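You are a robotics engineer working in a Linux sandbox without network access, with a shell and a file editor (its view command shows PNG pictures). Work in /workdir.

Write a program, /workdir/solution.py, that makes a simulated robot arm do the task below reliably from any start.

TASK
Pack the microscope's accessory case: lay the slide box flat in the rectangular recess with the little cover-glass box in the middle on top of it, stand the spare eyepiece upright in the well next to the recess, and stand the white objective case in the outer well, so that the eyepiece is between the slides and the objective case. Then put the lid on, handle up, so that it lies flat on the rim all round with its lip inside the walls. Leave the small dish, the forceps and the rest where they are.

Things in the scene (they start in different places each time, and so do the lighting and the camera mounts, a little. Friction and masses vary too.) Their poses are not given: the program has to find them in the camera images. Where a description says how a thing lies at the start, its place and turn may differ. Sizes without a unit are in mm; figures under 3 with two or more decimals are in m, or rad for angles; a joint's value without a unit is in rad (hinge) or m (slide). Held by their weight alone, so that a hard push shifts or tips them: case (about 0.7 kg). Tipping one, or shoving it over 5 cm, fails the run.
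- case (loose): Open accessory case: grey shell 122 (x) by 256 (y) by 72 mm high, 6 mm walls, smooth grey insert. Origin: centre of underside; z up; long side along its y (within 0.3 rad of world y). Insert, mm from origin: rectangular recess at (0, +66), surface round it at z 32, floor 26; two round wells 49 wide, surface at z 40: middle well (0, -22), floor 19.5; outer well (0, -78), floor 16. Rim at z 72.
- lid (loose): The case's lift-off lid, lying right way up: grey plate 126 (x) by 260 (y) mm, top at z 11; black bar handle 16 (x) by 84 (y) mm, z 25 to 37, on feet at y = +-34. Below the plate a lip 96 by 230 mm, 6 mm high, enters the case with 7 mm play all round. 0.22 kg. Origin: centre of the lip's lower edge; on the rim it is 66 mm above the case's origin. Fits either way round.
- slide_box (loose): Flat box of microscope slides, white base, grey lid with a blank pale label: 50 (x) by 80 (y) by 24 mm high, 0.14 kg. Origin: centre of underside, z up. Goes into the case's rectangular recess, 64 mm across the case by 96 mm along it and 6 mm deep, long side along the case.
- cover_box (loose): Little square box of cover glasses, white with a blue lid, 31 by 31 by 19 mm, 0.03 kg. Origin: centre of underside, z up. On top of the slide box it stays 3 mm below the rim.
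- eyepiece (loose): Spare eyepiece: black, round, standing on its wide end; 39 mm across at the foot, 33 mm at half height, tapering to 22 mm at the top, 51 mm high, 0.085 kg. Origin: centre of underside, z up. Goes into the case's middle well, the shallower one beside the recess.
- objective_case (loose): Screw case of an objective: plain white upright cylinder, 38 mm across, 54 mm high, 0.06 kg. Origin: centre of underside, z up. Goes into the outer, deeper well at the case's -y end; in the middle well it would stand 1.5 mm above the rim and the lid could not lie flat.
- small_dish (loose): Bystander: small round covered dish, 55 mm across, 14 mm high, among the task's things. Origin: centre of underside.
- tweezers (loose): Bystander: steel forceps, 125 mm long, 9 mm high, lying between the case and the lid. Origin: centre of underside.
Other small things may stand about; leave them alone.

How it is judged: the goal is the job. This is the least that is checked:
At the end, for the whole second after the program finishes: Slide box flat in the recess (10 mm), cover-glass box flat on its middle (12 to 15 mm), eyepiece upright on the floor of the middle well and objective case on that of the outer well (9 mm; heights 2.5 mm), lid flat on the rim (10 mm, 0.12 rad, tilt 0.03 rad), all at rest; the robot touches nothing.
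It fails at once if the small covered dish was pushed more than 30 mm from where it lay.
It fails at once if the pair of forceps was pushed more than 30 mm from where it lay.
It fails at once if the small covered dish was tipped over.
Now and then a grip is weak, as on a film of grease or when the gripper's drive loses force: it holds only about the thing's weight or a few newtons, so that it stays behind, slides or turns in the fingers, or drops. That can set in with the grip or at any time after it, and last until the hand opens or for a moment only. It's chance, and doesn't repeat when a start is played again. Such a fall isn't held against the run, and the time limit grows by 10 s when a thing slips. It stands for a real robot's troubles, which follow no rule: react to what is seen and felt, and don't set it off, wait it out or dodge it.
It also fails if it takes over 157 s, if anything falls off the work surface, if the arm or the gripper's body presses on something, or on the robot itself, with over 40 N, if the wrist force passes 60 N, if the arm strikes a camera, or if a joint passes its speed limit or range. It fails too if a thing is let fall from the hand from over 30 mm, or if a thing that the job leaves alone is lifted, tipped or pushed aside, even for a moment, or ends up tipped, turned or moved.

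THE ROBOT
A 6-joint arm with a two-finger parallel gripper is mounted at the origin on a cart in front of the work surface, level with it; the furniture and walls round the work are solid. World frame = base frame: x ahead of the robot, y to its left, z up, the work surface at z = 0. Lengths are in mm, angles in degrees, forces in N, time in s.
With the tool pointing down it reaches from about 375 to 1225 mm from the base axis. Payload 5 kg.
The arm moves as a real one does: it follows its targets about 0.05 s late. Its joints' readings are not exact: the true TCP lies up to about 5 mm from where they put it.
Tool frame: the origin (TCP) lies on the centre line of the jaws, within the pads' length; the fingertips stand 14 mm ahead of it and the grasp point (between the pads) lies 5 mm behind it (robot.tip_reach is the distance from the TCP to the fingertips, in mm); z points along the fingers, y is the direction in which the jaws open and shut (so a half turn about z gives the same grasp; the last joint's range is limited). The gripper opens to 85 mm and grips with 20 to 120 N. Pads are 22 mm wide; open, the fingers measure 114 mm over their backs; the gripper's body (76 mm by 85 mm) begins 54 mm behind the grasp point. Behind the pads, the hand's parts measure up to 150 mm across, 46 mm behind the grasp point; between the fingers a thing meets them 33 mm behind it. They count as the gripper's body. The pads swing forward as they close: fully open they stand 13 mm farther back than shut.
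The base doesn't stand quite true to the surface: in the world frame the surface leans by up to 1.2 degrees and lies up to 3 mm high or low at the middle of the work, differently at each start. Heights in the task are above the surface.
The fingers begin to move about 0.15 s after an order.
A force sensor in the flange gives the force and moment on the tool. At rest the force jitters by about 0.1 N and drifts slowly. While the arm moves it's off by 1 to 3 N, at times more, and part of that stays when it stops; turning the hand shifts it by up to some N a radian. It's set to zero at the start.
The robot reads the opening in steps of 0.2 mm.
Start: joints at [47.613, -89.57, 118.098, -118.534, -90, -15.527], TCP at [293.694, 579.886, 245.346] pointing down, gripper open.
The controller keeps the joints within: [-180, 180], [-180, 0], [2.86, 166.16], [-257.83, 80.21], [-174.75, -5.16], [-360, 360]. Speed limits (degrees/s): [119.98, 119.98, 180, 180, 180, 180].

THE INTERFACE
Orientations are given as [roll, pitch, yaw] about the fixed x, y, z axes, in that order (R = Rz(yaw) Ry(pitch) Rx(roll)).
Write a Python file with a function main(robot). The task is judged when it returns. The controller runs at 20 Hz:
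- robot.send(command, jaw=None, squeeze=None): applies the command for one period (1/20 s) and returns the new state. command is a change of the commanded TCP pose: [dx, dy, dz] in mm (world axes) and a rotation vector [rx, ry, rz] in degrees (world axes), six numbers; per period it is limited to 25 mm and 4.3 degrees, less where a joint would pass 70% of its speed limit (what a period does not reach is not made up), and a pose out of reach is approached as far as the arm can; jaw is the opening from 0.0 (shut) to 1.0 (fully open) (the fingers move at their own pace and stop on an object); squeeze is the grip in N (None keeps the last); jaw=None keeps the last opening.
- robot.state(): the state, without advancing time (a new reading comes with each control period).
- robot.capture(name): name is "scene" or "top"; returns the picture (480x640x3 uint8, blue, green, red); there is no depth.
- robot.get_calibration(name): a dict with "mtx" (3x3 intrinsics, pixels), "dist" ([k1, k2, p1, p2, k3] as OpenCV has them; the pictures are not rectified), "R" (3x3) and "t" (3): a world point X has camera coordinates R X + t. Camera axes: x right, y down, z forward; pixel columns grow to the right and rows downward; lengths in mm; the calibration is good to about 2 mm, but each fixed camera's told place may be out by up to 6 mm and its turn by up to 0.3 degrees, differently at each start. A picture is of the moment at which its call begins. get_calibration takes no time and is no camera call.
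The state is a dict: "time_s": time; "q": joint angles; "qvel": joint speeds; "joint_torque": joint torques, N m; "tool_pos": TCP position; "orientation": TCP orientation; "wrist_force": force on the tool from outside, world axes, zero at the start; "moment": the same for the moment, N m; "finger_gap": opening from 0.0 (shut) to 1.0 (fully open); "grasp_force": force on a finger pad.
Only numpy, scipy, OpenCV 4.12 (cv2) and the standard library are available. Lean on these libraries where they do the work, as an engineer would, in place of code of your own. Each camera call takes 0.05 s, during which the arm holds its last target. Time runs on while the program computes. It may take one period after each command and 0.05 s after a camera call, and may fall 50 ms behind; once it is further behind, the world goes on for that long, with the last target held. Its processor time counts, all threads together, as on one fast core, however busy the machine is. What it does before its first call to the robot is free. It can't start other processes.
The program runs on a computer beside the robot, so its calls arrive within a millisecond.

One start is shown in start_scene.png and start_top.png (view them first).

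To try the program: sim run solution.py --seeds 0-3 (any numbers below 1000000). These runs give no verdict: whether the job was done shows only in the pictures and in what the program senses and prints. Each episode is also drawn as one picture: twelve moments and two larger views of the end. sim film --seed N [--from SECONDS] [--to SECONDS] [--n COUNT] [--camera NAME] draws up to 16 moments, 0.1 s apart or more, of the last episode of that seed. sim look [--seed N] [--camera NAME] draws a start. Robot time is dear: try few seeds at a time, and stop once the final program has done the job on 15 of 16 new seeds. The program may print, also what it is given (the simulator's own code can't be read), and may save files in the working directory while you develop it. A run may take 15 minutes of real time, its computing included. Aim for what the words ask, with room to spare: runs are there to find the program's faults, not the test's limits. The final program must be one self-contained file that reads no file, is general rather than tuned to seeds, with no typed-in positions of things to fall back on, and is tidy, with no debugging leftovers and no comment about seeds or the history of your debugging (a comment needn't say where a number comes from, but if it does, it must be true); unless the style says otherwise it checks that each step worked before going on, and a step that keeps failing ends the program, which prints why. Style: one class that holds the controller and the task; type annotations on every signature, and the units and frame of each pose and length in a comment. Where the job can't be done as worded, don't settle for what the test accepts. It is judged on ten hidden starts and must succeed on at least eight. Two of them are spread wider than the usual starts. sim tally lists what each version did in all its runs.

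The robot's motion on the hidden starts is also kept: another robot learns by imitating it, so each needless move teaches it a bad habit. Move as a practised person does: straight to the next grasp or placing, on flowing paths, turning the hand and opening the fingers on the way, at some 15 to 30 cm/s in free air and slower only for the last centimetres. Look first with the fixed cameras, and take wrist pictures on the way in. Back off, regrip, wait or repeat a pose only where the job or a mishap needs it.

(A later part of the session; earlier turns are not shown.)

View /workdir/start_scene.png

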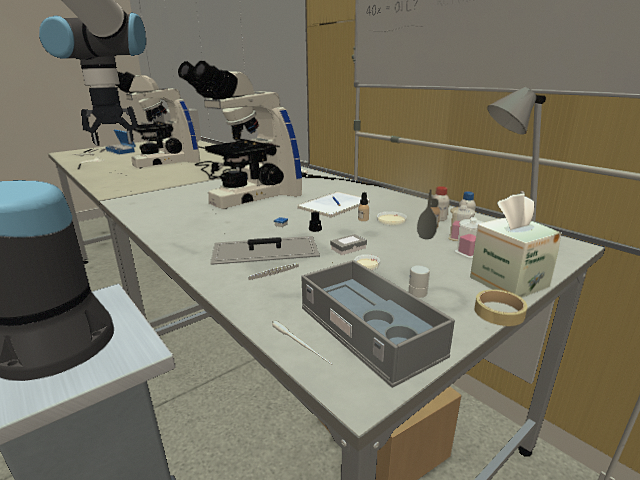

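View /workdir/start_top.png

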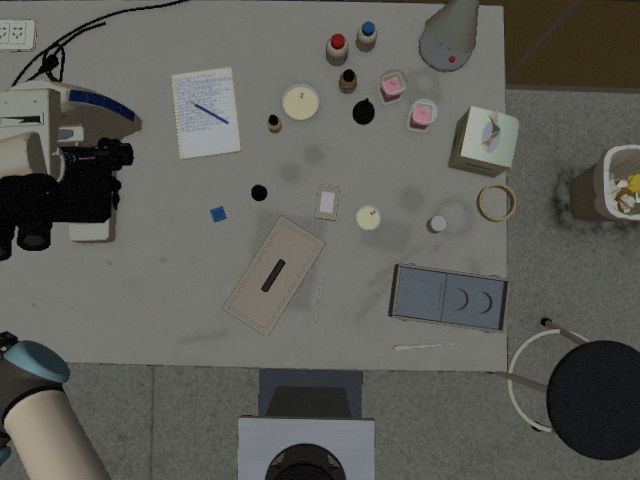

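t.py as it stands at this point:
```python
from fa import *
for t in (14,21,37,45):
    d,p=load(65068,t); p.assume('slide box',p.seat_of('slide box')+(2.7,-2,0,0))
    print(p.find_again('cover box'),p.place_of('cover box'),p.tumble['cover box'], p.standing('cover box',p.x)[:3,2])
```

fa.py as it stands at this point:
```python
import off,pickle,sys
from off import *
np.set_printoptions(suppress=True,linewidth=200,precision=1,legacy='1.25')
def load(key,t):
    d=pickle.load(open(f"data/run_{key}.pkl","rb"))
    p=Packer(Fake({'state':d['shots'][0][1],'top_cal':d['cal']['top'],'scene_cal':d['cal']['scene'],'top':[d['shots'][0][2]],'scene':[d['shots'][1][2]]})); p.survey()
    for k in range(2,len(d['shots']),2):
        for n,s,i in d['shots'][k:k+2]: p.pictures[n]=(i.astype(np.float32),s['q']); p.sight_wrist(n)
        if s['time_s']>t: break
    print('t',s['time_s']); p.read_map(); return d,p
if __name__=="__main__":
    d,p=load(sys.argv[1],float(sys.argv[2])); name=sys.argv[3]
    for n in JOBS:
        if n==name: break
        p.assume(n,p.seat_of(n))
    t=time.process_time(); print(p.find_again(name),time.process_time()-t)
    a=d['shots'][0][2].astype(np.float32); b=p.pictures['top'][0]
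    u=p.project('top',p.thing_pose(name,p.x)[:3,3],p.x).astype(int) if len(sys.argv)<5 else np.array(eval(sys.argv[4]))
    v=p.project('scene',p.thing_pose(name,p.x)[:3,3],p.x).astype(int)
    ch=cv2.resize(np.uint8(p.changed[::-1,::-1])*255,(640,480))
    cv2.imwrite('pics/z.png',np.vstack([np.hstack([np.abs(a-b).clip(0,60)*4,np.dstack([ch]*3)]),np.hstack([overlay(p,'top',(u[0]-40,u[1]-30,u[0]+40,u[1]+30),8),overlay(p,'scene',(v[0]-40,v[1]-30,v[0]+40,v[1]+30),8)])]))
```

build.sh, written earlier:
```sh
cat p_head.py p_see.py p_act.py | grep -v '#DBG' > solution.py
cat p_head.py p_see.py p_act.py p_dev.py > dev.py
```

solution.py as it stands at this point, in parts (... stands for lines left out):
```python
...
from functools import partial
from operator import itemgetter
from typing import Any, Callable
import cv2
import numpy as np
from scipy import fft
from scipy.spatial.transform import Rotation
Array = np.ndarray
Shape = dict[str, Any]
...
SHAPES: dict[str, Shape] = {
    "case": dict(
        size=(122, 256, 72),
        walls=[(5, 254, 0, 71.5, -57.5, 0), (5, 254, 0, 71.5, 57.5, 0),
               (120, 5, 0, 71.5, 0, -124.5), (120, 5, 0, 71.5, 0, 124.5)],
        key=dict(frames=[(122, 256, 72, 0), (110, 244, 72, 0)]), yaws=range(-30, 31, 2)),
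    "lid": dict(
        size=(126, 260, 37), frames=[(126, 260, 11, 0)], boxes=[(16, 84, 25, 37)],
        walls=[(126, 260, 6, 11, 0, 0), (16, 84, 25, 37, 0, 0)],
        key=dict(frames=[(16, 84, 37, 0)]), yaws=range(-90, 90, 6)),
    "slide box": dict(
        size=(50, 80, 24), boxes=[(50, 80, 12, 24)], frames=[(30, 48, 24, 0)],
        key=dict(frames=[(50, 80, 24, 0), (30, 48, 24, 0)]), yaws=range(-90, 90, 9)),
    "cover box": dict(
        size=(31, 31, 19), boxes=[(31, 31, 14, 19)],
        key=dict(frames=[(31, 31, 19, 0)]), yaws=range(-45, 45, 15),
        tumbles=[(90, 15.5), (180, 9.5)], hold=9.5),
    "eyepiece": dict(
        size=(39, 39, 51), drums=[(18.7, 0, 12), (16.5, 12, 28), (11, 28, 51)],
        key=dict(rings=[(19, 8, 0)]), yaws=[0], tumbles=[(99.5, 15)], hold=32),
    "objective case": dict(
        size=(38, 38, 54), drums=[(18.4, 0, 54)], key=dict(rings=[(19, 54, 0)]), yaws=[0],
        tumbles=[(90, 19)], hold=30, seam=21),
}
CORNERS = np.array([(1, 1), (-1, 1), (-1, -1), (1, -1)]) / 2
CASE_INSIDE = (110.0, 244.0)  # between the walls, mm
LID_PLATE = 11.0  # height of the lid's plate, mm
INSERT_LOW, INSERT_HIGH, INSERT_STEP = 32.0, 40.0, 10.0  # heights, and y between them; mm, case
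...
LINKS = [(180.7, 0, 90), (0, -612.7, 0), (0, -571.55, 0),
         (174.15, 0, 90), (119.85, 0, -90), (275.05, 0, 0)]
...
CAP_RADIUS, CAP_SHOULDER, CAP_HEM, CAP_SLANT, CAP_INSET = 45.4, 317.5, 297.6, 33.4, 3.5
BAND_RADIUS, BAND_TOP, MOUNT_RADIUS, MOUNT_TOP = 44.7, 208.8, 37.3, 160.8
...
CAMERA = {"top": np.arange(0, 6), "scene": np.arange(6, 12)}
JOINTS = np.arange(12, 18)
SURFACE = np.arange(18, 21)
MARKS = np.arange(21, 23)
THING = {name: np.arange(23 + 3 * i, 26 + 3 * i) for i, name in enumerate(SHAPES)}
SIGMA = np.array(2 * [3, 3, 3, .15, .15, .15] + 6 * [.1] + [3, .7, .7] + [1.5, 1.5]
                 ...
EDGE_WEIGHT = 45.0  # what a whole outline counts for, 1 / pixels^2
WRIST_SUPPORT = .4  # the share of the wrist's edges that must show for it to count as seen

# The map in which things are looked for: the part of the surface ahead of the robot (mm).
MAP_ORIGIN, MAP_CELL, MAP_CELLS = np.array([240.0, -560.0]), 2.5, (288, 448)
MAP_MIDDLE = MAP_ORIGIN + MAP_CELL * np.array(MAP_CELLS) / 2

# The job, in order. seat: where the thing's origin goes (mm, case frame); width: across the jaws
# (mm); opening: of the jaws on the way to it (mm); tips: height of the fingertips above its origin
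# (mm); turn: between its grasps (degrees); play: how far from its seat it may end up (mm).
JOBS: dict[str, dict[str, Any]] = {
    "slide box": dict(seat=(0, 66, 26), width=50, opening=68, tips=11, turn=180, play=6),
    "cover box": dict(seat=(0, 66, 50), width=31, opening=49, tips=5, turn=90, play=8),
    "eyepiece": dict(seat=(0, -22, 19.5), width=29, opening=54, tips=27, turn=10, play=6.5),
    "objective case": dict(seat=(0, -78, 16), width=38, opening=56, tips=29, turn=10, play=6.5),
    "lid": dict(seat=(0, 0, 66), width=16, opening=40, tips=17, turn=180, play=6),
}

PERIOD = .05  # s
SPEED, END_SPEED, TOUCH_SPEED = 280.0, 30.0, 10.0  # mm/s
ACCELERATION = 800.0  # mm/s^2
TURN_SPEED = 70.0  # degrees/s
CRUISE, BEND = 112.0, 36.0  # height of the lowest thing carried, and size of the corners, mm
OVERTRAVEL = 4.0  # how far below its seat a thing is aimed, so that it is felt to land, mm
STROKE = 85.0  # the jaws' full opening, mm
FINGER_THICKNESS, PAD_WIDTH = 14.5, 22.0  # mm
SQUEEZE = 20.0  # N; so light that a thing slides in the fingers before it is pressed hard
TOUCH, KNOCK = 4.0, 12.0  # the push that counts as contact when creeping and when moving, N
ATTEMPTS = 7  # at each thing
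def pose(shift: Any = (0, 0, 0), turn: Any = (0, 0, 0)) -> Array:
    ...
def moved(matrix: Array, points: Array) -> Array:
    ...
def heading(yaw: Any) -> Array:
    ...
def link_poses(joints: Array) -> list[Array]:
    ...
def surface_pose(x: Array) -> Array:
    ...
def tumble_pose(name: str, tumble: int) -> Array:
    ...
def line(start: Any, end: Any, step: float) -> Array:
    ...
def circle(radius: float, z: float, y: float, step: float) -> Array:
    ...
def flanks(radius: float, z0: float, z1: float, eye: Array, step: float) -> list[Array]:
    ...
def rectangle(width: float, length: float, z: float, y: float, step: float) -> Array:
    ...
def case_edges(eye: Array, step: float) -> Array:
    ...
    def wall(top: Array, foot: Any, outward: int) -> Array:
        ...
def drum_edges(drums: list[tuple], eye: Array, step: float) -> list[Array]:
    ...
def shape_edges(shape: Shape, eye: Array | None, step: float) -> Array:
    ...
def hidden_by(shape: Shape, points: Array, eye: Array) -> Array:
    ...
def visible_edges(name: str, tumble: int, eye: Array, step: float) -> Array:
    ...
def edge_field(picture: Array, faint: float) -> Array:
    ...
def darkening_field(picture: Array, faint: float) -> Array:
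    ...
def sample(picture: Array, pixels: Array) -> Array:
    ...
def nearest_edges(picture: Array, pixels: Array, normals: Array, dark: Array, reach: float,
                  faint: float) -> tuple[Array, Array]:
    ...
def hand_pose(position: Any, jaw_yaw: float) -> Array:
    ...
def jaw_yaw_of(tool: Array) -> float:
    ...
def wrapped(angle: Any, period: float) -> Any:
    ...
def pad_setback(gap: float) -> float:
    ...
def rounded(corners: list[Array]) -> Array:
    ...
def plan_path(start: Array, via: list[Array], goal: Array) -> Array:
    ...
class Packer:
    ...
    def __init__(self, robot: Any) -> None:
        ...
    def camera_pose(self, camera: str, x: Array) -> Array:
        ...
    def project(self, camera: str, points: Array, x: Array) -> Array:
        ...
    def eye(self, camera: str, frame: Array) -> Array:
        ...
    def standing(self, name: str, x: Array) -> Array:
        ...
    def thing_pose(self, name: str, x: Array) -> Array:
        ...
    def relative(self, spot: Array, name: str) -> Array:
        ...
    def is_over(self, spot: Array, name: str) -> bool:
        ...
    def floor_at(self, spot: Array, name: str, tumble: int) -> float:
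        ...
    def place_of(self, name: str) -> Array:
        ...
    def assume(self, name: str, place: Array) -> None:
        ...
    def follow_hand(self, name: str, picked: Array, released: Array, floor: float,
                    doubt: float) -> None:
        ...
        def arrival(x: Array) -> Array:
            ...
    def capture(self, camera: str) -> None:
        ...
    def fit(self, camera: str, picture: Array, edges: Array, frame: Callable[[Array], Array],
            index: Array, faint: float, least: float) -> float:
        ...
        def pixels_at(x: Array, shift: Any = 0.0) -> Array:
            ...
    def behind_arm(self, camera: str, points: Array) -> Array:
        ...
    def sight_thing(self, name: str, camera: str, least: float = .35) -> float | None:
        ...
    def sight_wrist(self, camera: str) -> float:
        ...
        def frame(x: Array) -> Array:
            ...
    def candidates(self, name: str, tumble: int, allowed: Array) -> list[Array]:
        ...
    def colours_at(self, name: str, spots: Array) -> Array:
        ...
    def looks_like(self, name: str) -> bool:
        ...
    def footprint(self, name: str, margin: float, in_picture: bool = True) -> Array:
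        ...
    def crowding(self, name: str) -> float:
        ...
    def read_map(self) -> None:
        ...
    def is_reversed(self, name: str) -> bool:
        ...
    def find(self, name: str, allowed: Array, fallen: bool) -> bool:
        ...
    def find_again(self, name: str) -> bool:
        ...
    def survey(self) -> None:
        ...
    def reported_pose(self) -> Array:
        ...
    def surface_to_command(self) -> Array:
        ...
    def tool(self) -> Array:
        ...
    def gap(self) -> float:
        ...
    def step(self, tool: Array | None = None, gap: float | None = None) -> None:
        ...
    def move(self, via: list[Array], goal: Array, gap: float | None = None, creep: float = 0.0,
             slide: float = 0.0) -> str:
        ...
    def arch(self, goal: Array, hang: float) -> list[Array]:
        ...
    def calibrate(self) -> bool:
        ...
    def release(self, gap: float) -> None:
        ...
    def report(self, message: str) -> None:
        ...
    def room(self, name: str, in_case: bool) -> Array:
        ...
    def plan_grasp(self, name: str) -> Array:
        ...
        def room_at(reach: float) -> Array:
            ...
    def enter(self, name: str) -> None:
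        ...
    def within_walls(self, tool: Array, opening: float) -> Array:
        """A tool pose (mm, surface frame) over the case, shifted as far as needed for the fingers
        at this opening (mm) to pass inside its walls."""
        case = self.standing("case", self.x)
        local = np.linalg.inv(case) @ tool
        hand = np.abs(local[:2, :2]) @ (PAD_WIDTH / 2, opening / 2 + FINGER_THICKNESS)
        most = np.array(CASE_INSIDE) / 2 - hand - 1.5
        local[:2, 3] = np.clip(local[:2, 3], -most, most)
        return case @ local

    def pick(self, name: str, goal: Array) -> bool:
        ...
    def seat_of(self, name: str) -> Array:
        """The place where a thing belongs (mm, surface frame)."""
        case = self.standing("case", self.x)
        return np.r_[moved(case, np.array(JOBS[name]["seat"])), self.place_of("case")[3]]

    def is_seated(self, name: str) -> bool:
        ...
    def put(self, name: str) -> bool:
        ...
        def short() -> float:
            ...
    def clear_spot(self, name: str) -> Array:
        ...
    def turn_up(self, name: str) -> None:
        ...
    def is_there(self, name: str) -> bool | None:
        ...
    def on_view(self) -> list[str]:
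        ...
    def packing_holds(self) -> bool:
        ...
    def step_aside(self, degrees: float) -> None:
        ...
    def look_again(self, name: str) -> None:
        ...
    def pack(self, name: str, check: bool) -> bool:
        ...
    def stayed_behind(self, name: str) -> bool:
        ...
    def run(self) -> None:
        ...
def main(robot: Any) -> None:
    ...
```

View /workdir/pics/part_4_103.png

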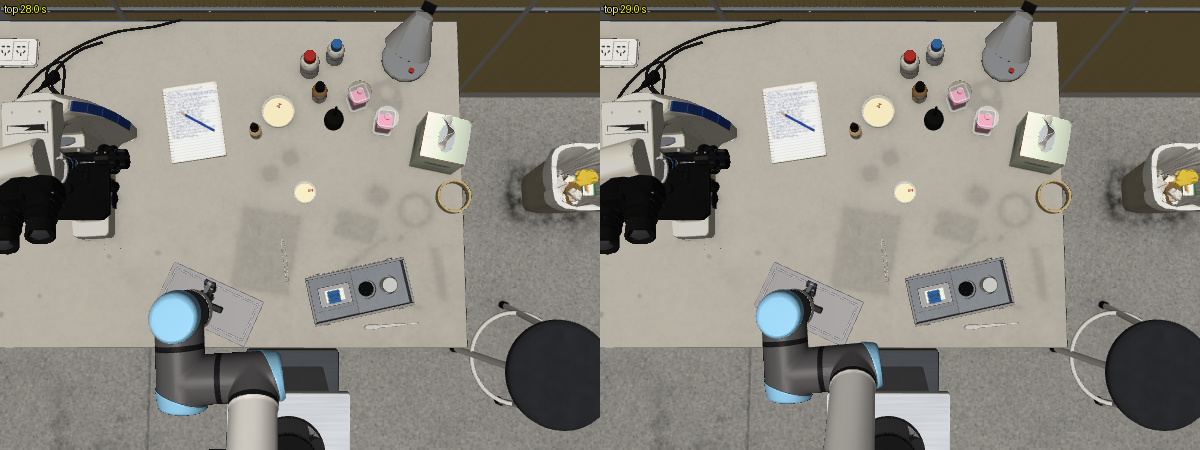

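```bash
cd /workdir; sim run dev.py --seeds 103; cat ev.py
```

```text
seed 103: ran (32.29 s, 0.34 s of it while the program computed)
  peaks (forces smoothed over 0.04 s; joint_speed as a share of its limit): {'wrist_N': 22.65, 'joint_speed': 0.41}
  printed:
      grip slide box [49.3 22.3] 4.3917
    slide box touched gap 49.3 short 0.8  6.9917
      7.2 s: the slide box is set down
      grip cover box [30.4 21. ] 10.0417
        there slide box 0.82 0.87 [ 4.1 -3.3  0.   0.2]
    cover box touched gap 30.4 short -1.0  12.7417
     13.0 s: the cover box is set down
      grip eyepiece [27.8 19.5] 15.1417
        there cover box None 0.9 [ 0.9 -0.2  0.   0.1]
    eyepiece touched gap 27.8 short 0.0  17.4417
     17.7 s: the eyepiece is set down
      grip objective case [37.  19.8] 20.6417
        there cover box 0.97 0.9 [ 0.7 -0.3  0.   0.4]
        there eyepiece 0.97 0.84 [ 0.6 -0.2  0.   0. ]
    objective case touched gap 37.0 short 0.8  23.7917
     24.0 s: the objective case is set down
      grip lid [15.3 21.8] 27.3417
        there cover box 0.97 0.9 [ 0.7 -0.4  0.   0.6]
        there eyepiece 0.96 0.81 [ 0.7 -0.1  0.   0. ]
        there objective case 0.91 0.85 [ 0.5 -0.2  0.  -0. ]
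    lid touched gap 15.3 short 0.6  30.0917
     30.3 s: the lid is set down
        there lid None 0.73 [ 0.3  0.2  0.  -0.1]
     30.9 s: done; mm from their seats: slide box 5.2, cover box 0.8, eyepiece 0.7, objective case 0.6, lid 0.4
    DONE 30.8917
    key 86458
seed 103 drawn, picture: /workdir/pics/film_41_103.png
1 run
import off,pickle,sys,glob,copy
from off import *
off.print=lambda *a,**k:None
np.set_printoptions(suppress=True,linewidth=200,precision=1)
RUNS=[]
for f in sorted(glob.glob("data/run_*")):
    d=pickle.load(open(f,"rb")); d['f']=f[9:-4]
    d['pairs']=[[(n,s,i.astype(np.float32)) for n,s,i in d['shots'][k:k+2]] for k in range(0,len(d['shots'])-1,2)]
    d['kind']=[]
    for pr in d['pairs']:
        t=pr[0][1]['time_s']; l=[l for l in d['log'] if l[2]['time_s']<=t+1e-6]
        j=l[-1][1] if l else None
        d['kind'].append('pick' if j==0 else 'put' if j and l[-1][2]['grasp_force']>5 and np.abs(l[-1][0][:2]).max()<1 else None)
    RUNS.append(d)
def base(d):
    p=Packer(Fake({'state':d['shots'][0][1],'top_cal':d['cal']['top'],'scene_cal':d['cal']['scene'],'top':[d['shots'][0][2]],'scene':[d['shots'][1][2]]})); return p
def hold(p,h):
    T=np.linalg.inv(surface_pose(p.x))@link_poses(h[2]+p.x[JOINTS])[5]; o=moved(np.linalg.inv(T),p.place_of(h[0])[:3]); o[1]=0; return o
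def evaluate(v=False):
    E=[];W=[];S={'top':[],'scene':[]};Z=[]
    for d in RUNS:
        p=base(d); p.survey(); pend=[]; held=None
        for pr,kind in list(zip(d['pairs'],d['kind']))[1:]:
            tcp=np.linalg.inv(surface_pose(p.x))@link_poses(pr[0][1]['q']+p.x[JOINTS])[5]
            for n,s,i in pr: p.pictures[n]=(i,s['q'])
            if kind=='pick':
                for n in CAMERA: S[n].append(p.sight_wrist(n))
                chk=True
                name=min(JOBS,key=lambda n:np.linalg.norm(p.place_of(n)[:2]-tcp[:2,3])); o=moved(np.linalg.inv(tcp),p.place_of(name)[:3]); o[1]=0; held=(name,o,pr[0][1]['q'])
            if kind=='put' and held and p.is_over(tcp[:2,3],'case'):
                at=moved(tcp,held[1]); seat=p.seat_of(held[0]); dz=at[2]-seat[2]
                if abs(dz)<4: Z.append(dz)
                at=moved(tcp,hold(p,held)); p.follow_hand(held[0],held[2],pr[0][1]['q'],seat[2],.6); p.packed.append(held[0])
                if held[0]!='lid': pend.append((held[0],at,p.x.copy(),dz))
                held=None
            for it in list(pend):
                q=copy.copy(p); q.x=it[2].copy(); q.covariance=np.eye(len(q.x))*1e-8; q.assume(it[0],q.place_of(it[0]))
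                r=q.sight_thing(it[0],'top')
                if r and r>.7 and q.looks_like(it[0]) and not(it[0]=='slide box' and p.rest['cover box']>0):
                    e=q.place_of(it[0])[:2]-it[1][:2]; pend=[u for u in pend if u is not it]
                    if np.abs(e).max()<6: E.append(e); W.append(it[0][0] in 'eo')
                    if v: print(d['f'],it[0],e,'dz %.1f'%it[3])
            if kind=='pick':
                for n in p.on_view():
                    for c in CAMERA: p.sight_thing(n,c,.5)
            else:
                for n in CAMERA: S[n].append(p.sight_wrist(n))
        if v: print(p.x[:23].round(2).tolist())
    E=np.array(E); return "wells rms %.2f max %.1f "%(np.sqrt((E[W]**2).sum(1).mean()),np.hypot(*E[W].T).max())+"mean %s std %s max %.1f dz %.2f+-%.2f sup %.3f %.3f n %d"%(E.mean(0).round(2).tolist(),E.std(0).round(2).tolist(),np.hypot(*E.T).max(),np.mean(Z),np.std(Z),np.mean(S['top']),np.mean(S['scene']),len(E))
if __name__=="__main__":
    print(evaluate(True))
    for a in sys.argv[1:]:
        k,vs=a.split('='); old=getattr(off,k)
        for v in vs.split(','): setattr(off,k,float(v)); print(k,v,evaluate())
        setattr(off,k,old)
```

```bash
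cd /workdir; OMP_NUM_THREADS=1 python3 ev.py 2>&1 | grep -v "^\[" ; cat > t.py <<'E'
from ev import *
np.set_printoptions(precision=2)
for d in RUNS:
    p=base(d); p.survey(); print(d['f'], p.place_of('slide box'), p.place_of('case'))
    xs=[l[3] for l in d['log']]; ts=[l[2]['time_s'] for l in d['log']]
    x7=xs[np.searchsorted(ts,6.5)]; xe=xs[-1]
    q=d['log'][np.searchsorted(ts,6.8)][2]['q']; q0=d['log'][np.searchsorted(ts,4.4)][2]['q']
    f=lambda x,q:(np.linalg.inv(surface_pose(x))@link_poses(q+x[JOINTS])[5])[:3,3]
    print('   pick',f(xe,q0)-f(x7,q0),'put',f(xe,q)-f(x7,q),'case',(xe-x7)[THING['case']],'marks',x7[MARKS],xe[MARKS])
E
OMP_NUM_THREADS=1 python3 t.py
```

```text
52136 slide box [2.4 0.2] dz 2.0
58354 slide box [ 1.6 -2.6] dz 0.3
58354 cover box [-0.  -0.4] dz 0.4
58354 eyepiece [ 0.5 -1.2] dz 0.6
58354 objective case [ 0.2 -0.1] dz 0.8
61314 slide box [-0.7 -0.8] dz 0.5
61314 cover box [0.3 2.2] dz 0.1
61314 eyepiece [-0.1 -0.3] dz 0.2
61314 objective case [ 0.6 -0.7] dz -3.6
63691 slide box [ 1.9 -0. ] dz 0.2
63691 cover box [-0.1  1. ] dz -0.4
63691 objective case [ 0.1 -0. ] dz 0.1
65068 slide box [ 2.5 -2.3] dz 2.1
68321 slide box [0.7 0.1] dz 0.3
68321 cover box [ 0.  -0.6] dz -0.5
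68321 eyepiece [ 0.5 -0.5] dz -1.1
68321 objective case [-0.1  0.2] dz -0.9
74065 slide box [1.7 0.2] dz 1.7
74065 cover box [-0.2  1. ] dz -0.0
74065 eyepiece [-4.1 21.3] dz -3.3
74103 slide box [ 1.4 -2.5] dz -0.6
74103 cover box [-0.2  0.5] dz 0.4
74103 eyepiece [-0.   0.8] dz 0.5
74103 objective case [0.2 0.1] dz 0.3
84254 slide box [1.1 1.4] dz 0.2
84254 cover box [-0.8  0.2] dz -0.5
84254 eyepiece [0.8 0. ] dz -0.3
84254 objective case [ 0.2 -0.1] dz -2.1
86458 slide box [ 3.1 -4.3] dz 1.8
86458 cover box [-0.3 -0.1] dz -0.8
86458 eyepiece [0.4 0.2] dz 0.6
86458 objective case [-0.   0.4] dz 1.5
90346 cover box [-0.2  0.3] dz 0.7
90346 eyepiece [0.3 0.4] dz 0.5
90346 objective case [0.3 0.1] dz 0.2
wells rms 0.59 max 1.3 mean [0.53, -0.21] std [0.91, 1.2] max 5.3 dz 0.10+-1.30 sup 0.732 0.718 n 34
52136 [659.6  -87.18   0.    41.41] [ 449.05 -204.11    0.     15.37]
   pick [1.5  0.09 0.81] put [1.51 0.09 0.81] case [ 0.08 -0.96 -0.79] marks [ 450.29 -201.99] [ 451.14 -206.58]
58354 [ 653.5  -171.48    0.    -19.47] [ 476.78 -244.84    0.     -9.56]
   pick [1.21 0.41 0.69] put [1.21 0.41 0.69] case [  -0.07   37.92 -356.78] marks [ 477.57 -245.12] [ 477.44 -244.35]
61314 [708.18 -93.29   0.   -24.4 ] [433.95 244.89   0.    -4.11]
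   pick [0.78 0.78 1.09] put [0.78 0.78 1.09] case [ -0.2  -74.82 533.81] marks [432.38 243.45] [432.56 245.76]
63691 [630.21  52.73   0.    44.08] [ 481.78 -301.12    0.      2.88]
   pick [0.46 1.6  0.44] put [1.17 1.06 0.72] case [  -0.06   29.31 -556.11] marks [ 483.92 -300.68] [ 482.26 -300.02]
65068 [668.57 123.89   0.   -88.06] [470.28 -93.28   0.    -8.25]
   pick [1.18 0.33 0.3 ] put [ 0.96 -0.07 -0.71] case [-1.23 -0.3  -0.12] marks [-0.68 -0.64] [-0.46  0.35]
68321 [640.7  172.99   0.   -79.49] [495.05 180.11   0.   -14.08]
   pick [-0.79  0.77  0.07] put [-0.77  0.82  0.1 ] case [ -0.06  20.8  293.67] marks [495.29 178.45] [493.42 179.23]
74065 [606.92 231.88   0.    60.98] [ 490.9  -185.25    0.      9.5 ]
   pick [0.16 0.41 0.81] put [ 0.1  -0.01 -0.43] case [-0.79 -0.86  0.05] marks [-0.88 -0.67] [-0.25 -0.11]
74103 [680.77  64.49   0.   -43.25] [ 433.71 -257.69    0.     -7.56]
   pick [1.2  0.94 0.85] put [1.2  0.94 0.85] case [  -0.03  -72.5  -520.95] marks [ 434.37 -256.61] [ 434.47 -256.33]
84254 [553.5  130.56   0.   -51.55] [411.68 282.96   0.   -16.71]
   pick [ 0.11  0.84 -0.83] put [ 0.1   0.82 -0.8 ] case [  0.02 -40.66 566.12] marks [411.86 283.62] [410.57 282.44]
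86458 [625.54  82.47   0.   -10.66] [ 416.31 -178.07    0.     12.17]
   pick [ 1.63  0.75 -0.23] put [ 1.5  -0.46 -0.96] case [-1.39 -0.75 -0.08] marks [-0.92  0.28] [-0.16  0.91]
90346 [594.93 159.47   0.   -10.33] [465.17 183.14   0.   -14.51]
   pick [ 0.39  0.15 -0.27] put [ 0.44  0.08 -0.27] case [  0.05 -42.36 473.55] marks [466.22 183.37] [465.43 182.81]
```

```bash
cd /workdir; cat > t.py <<'E'
from fa import *
d=pickle.load(open("data/run_86458.pkl","rb"))
ts=[l[2]['time_s'] for l in d['log']]
rows=[]
for t in (0,9.5):
    if t==0:
        p=Packer(Fake({'state':d['shots'][0][1],'top_cal':d['cal']['top'],'scene_cal':d['cal']['scene'],'top':[d['shots'][0][2]],'scene':[d['shots'][1][2]]})); p.survey()
    else:
        d,p=load(86458,t); p.x=d['log'][np.searchsorted(ts,10.5)][3]; p.rest['slide box']=26
    u=p.project('top',p.thing_pose('slide box',p.x)[:3,3]+(0,0,15),p.x).astype(int)
    v=p.project('scene',p.thing_pose('slide box',p.x)[:3,3]+(0,0,15),p.x).astype(int)
    raw=cv2.resize(p.pictures['top'][0][u[1]-30:u[1]+30,u[0]-35:u[0]+35],None,fx=8,fy=8,interpolation=cv2.INTER_CUBIC)
    rows.append(np.hstack([raw,overlay(p,'top',(u[0]-35,u[1]-30,u[0]+35,u[1]+30),8),overlay(p,'scene',(v[0]-35,v[1]-30,v[0]+35,v[1]+30),8)]))
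cv2.imwrite('pics/z.png',np.vstack(rows))
for c,j,s,x in d['log']:
    if 4.0<s['time_s']<4.9 or 6.2<s['time_s']<7.6: print(round(s['time_s'],2),np.array(s['tool_pos']),np.array(s['wrist_force']),np.array(s['moment'])*10,round(s['finger_gap']*85,1),round(s['grasp_force'],1))
E
OMP_NUM_THREADS=1 python3 t.py
```

View /workdir/pics/z.png

```text
t 9.7917
4.04 [624.1  80.9  19.1] [-0.4  0.1 -0.1] [0.1 0.3 0.2] 68.1 0.0
4.09 [624.2  80.9  18.6] [-0.9  0.5 -0.5] [0.1 0.7 0.3] 68.1 0.0
4.24 [624.4  80.9  18.7] [-0.5  0.6 -0.3] [0.2 0.5 0.3] 62.2 0.0
4.29 [624.4  80.9  18.8] [-0.5  0.4  0.2] [0.3 1.1 0.2] 55.0 0.2
4.34 [624.4  80.9  18.8] [ 0.9 -0.5  3.4] [-0.8 -2.   0.2] 49.3 21.0
4.39 [624.5  80.9  18.9] [-0.2  0.8  2.3] [ 0.8 -0.5  0.1] 49.3 22.3
4.44 [624.3  80.9  19.3] [-0.3  0.5 -2. ] [0.3 0.7 0.3] 49.3 21.9
4.49 [624.   80.9  21.3] [ 0.8  0.1 -3. ] [0.2 1.1 0.2] 49.3 21.9
4.54 [623.9  80.9  25.4] [-0.5  0.3 -3.8] [0.3 0.9 0.3] 49.3 21.9
4.59 [623.7  80.9  31.7] [ 0.3  0.3 -2.5] [0.1 0.7 0.2] 49.3 21.9
4.64 [623.7  80.8  40. ] [ 0.7  0.6 -2.7] [-0.1  0.3 -0.1] 49.3 21.9
4.69 [623.5  80.8  50.3] [ 0.9 -0.2 -3.9] [ 0.   0.5 -0.1] 49.3 21.9
4.74 [623.4  80.8  62.6] [ 0.6 -0.2 -3.1] [0.1 0.7 0.2] 49.3 21.9
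4.79 [623.5  80.7  76.1] [ 0.7  0.3 -0.6] [0.2 0.1 0.1] 49.3 21.9
4.84 [623.6  80.6  88.2] [-0.3 -0.1  0.6] [0.1 0.1 0.2] 49.3 21.9
4.89 [623.5  80.4  98.2] [ 0.4  0.5 -1.5] [ 0.5 -0.1  0. ] 49.3 21.9
6.24 [ 409.9 -106.6  122. ] [-0.9  1.1 -0.2] [-0.1  1.1  0.4] 49.3 21.9
6.29 [ 406.1 -109.9  117.6] [-0.7  1.5 -0.7] [0.  1.3 0.5] 49.3 21.9
6.34 [ 403.2 -112.5  112. ] [ 0.4  1.1 -1.4] [-0.   0.9  0.4] 49.3 21.9
6.39 [ 401.3 -114.2  105.3] [ 0.5  1.2 -1.4] [0.2 1.1 0.3] 49.3 21.9
6.44 [ 400.3 -115.1   97.3] [-0.1  1.2 -1.1] [0.2 1.2 0.5] 49.3 21.9
6.49 [ 400.2 -115.5   87.9] [ 0.8  1.2 -0.1] [0.3 0.8 0.3] 49.3 21.9
6.54 [ 400.4 -115.4   76.7] [ 0.3  1.4 -1. ] [0.1 0.4 0.1] 49.3 21.9
6.59 [ 400.3 -115.1   65.5] [-0.8  1.2 -3.5] [0.8 1.  0.3] 49.3 21.9
6.64 [ 400.1 -114.9   56.9] [ 0.2  1.3 -2.7] [1.1 0.7 0.5] 49.3 21.9
6.69 [ 400.  -114.8   51.3] [-0.3  0.5 -2.3] [0.7 0.9 0.2] 49.3 21.9
6.74 [ 400.1 -114.8   47.8] [-0.4  0.6 -1.2] [0.8 0.6 0.4] 49.3 21.9
6.79 [ 400.2 -114.8   45.6] [-0.2  1.  -1.4] [0.8 0.2 0.5] 49.3 21.9
6.84 [ 400.3 -114.9   44.3] [-0.4  1.2 -0.8] [0.8 0.2 0.3] 49.3 21.9
6.89 [ 400.4 -114.9   43.4] [-0.3  1.4 -1.2] [0.7 0.4 0.4] 49.3 21.9
6.94 [ 400.4 -114.9   42.8] [-0.1  0.9 -0.1] [-0.4  1.1  0.4] 49.3 22.1
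6.99 [ 400.6 -115.1   42.5] [-6.4  7.4 25.9] [18.1 20.9 -0.7] 49.3 25.0
7.04 [ 400.9 -115.3   42.6] [-3.5  4.7 16.1] [12.  13.7 -0.8] 49.3 23.9
7.19 [ 400.7 -115.1   42.6] [-0.   1.6  0.2] [0.8 0.5 0.3] 55.0 0.0
7.24 [ 400.6 -115.    42.5] [-0.1  1.4  0.2] [0.7 0.4 0.3] 61.3 0.0
7.29 [ 400.5 -115.    43. ] [ 0.5  1.3 -1.2] [0.8 0.4 0.4] 62.0 0.0
7.34 [ 400.3 -114.9   45.1] [ 0.5  0.9 -1.9] [0.7 0.6 0.3] 62.0 0.0
7.39 [ 400.2 -114.9   49.3] [ 0.7  1.8 -2.5] [0.6 0.7 0.5] 62.0 0.0
7.44 [ 400.1 -114.9   55.6] [-0.2  1.8 -1.4] [0.4 0.5 0.3] 62.0 0.0
7.49 [ 400.  -115.    63.8] [-1.   1.9 -2. ] [0.5 0.7 0.5] 62.0 0.0
7.54 [ 400.  -115.1   73.8] [-1.   1.   0.4] [0.4 0.7 0.5] 62.0 0.0
7.59 [ 400.1 -115.3   83.6] [-0.4  0.3  0.7] [0.8 0.6 0.5] 62.0 0.0
[ WARN:0@1.120] global loadsave.cpp:1063 imwrite_ Unsupported depth image for selected encoder is fallbacked to CV_8U.
```

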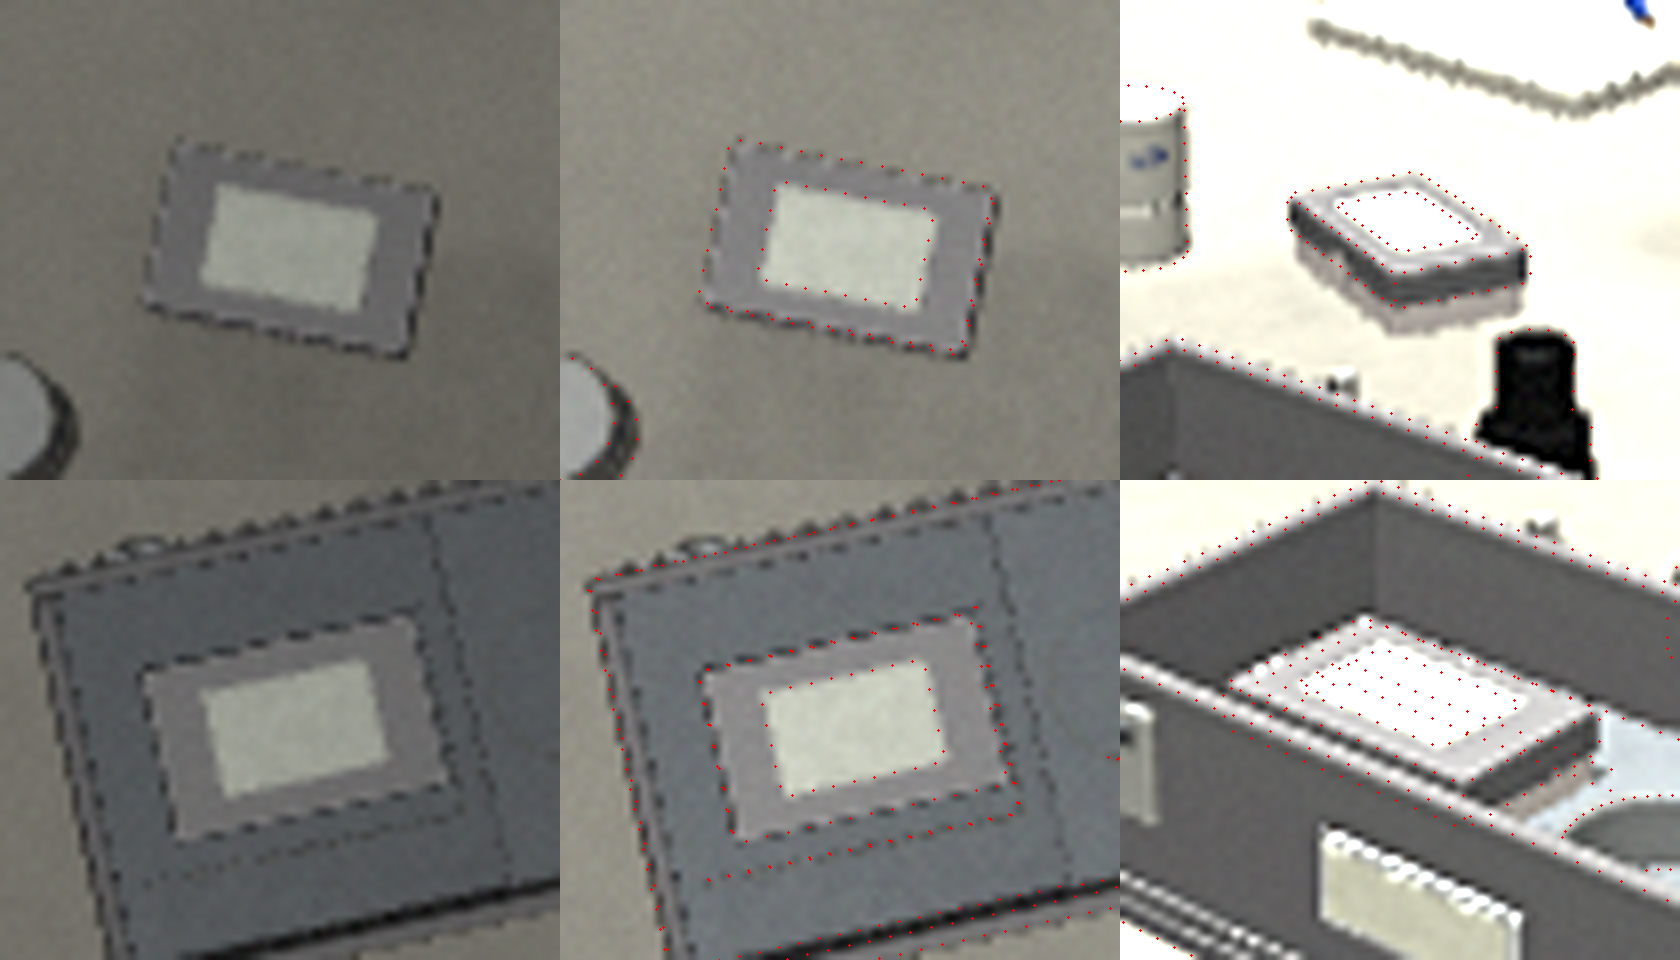

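```bash
cd /workdir; cat > t.py <<'E'
from fa import *
import copy
d=pickle.load(open("data/run_86458.pkl","rb"))
ts=[l[2]['time_s'] for l in d['log']]
rows=[]
for t,tx in ((3,3.9),(4,4.5),(7,7.4)):
    d,p=load(86458,t); p.x=d['log'][np.searchsorted(ts,tx)][3].copy()
    if t==7: p.rest['slide box']=26
    u=p.project('top',p.thing_pose('slide box',p.x)[:3,3]+(0,0,15),p.x).astype(int)
    v=p.project('scene',p.thing_pose('slide box',p.x)[:3,3]+(0,0,15),p.x).astype(int)
    rows.append(np.vstack([overlay(p,'top',(u[0]-35,u[1]-30,u[0]+35,u[1]+30),8),overlay(p,'scene',(v[0]-35,v[1]-40,v[0]+35,v[1]+20),8)]))
    print(p.place_of('slide box'),p.x[:23].round(2).tolist())
print(d['x'][:23].round(2).tolist())
cv2.imwrite('pics/z.png',np.hstack(rows))
E
OMP_NUM_THREADS=1 python3 t.py
```

View /workdir/pics/z.png

```text
t 3.4417
[624.6  81.5   0.  -10.7] [4.29, 0.59, -1.37, -0.0, 0.25, 0.01, 0.51, -2.71, 2.59, 0.11, -0.03, 0.19, 0.04, -0.02, 0.01, -0.01, -0.0, 0.0, -3.57, 0.23, -0.74, -0.85, 0.34]
t 4.1417
[624.5  81.5   0.  -10.7] [4.18, 0.53, -1.5, -0.01, 0.26, 0.01, 0.49, -2.62, 2.32, 0.11, -0.03, 0.21, 0.05, -0.03, 0.0, -0.01, -0.01, 0.0, -3.73, 0.24, -0.72, -0.92, 0.28]
t 7.0917
[ 402.2 -114.8   26.    12.2] [3.63, 0.12, -1.55, -0.01, 0.26, 0.05, 0.46, -1.69, 2.34, 0.16, -0.02, 0.2, 0.07, -0.01, -0.02, -0.02, -0.0, 0.0, -3.99, 0.27, -0.77, -1.12, -0.14]
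[2.34, -0.57, -1.8, -0.09, 0.36, 0.13, 0.08, -2.68, 1.44, 0.13, -0.01, 0.23, 0.11, -0.04, -0.08, -0.09, 0.08, -0.0, -2.62, 0.24, -0.51, -0.12, 0.66]
```

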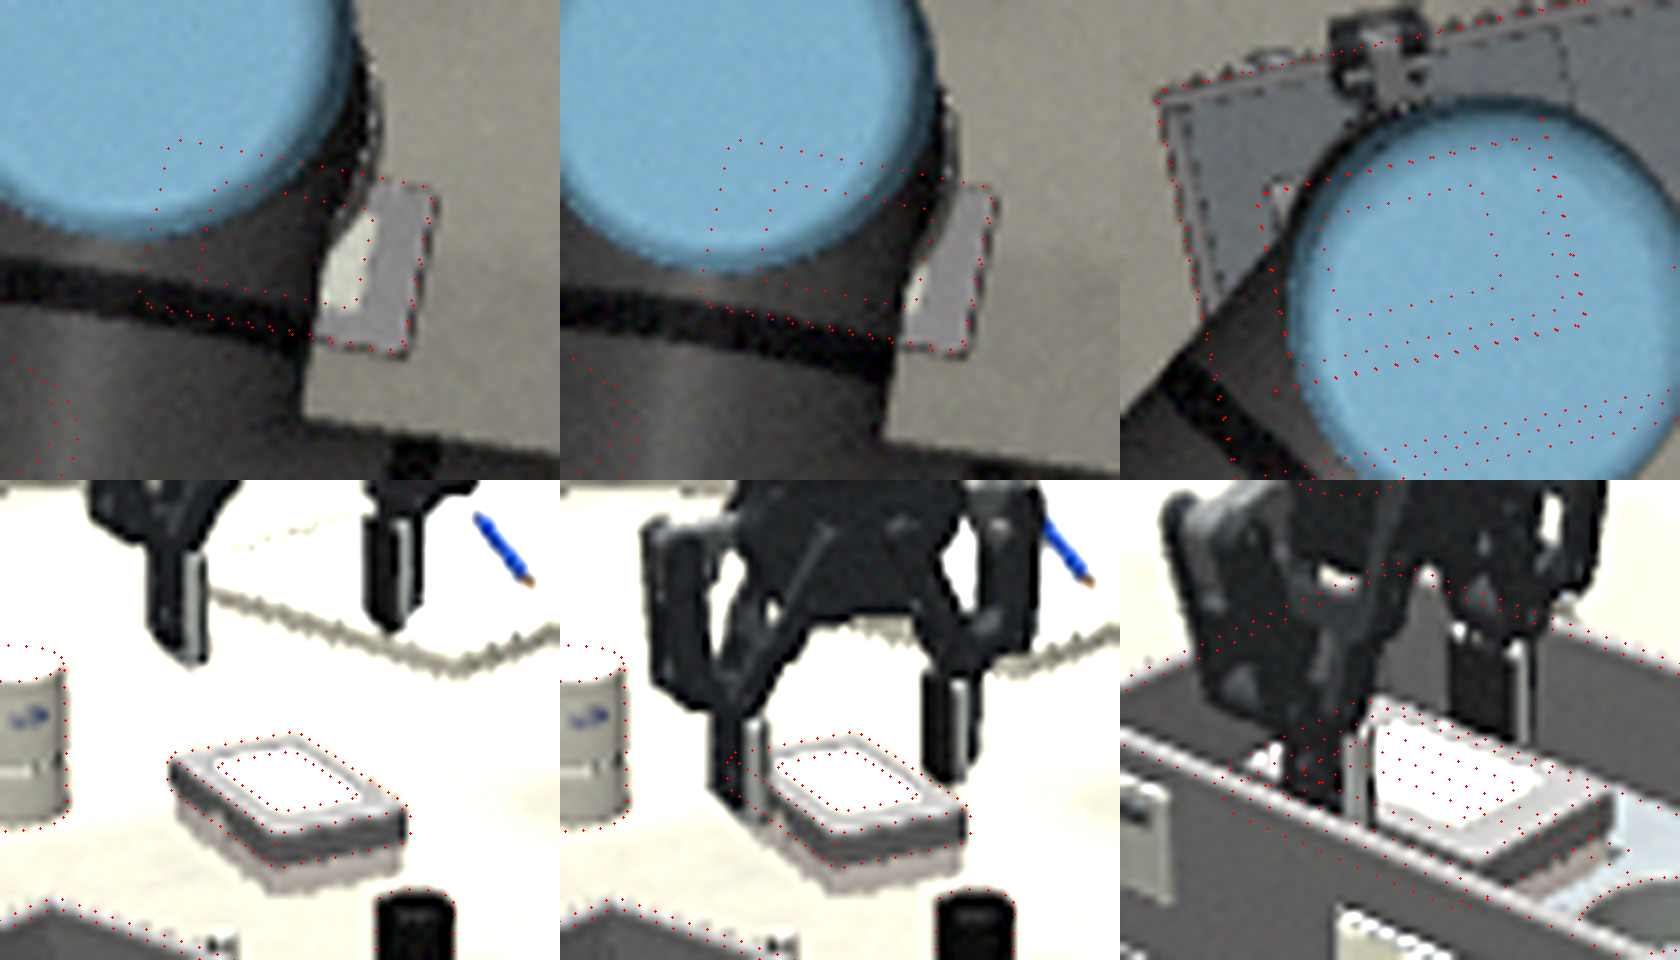

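```bash
cd /workdir; python3 - <<'E'
s=open('p_act.py').read()
s=s.replace('''        case = self.standing("case", self.x)
        return np.r_[moved(case, np.array(JOBS[name]["seat"])), self.place_of("case")[3]]
''','''        base = JOBS[name].get("on", "case")
        seat = moved(self.standing(base, self.x), np.array(JOBS[name]["seat"]))
        return np.r_[seat, self.place_of(base)[3]]
''')
open('p_act.py','w').write(s)
s=open('p_head.py').read()
a=s.index("# The job, in order."); b=s.index("JOBS: dict")
s=s[:a]+'''# The job, in order. seat: where the thing's origin goes (mm, in the frame of the case or of what
# it goes `on`); width: across the jaws (mm); opening: of the jaws on the way to it (mm); tips:
# height of the fingertips above its origin (mm); turn: between its grasps (degrees); play: how far
# from its seat it may end up (mm).
'''+s[b:]
s=s.replace('''tips=11, turn=180, play=6),
    "cover box": dict(seat=(0, 66, 50), width=31, opening=49, tips=5, turn=90, play=8),''','''tips=11, turn=180, play=8),
    "cover box": dict(on="slide box", seat=(0, 0, 24), width=31, opening=49, tips=5, turn=90,
                      play=7),''')
open('p_head.py','w').write(s)
E
sh build.sh; awk 'length>100' solution.py; grep -n '"seat"\]' solution.py; sed -n 1,80p solution.py | grep -n -i "seed\|debug"; python3 -m pyflakes solution.py 2>&1 | head
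```

View /workdir/pics/film_40_100.png

```text
195:    for _, y, floor in (JOBS["eyepiece"]["seat"], JOBS["objective case"]["seat"]):
423:        for x, y, z in (JOBS[hollow]["seat"] for hollow in hollows):
910:        seat = moved(self.standing(base, self.x), np.array(JOBS[name]["seat"]))
```

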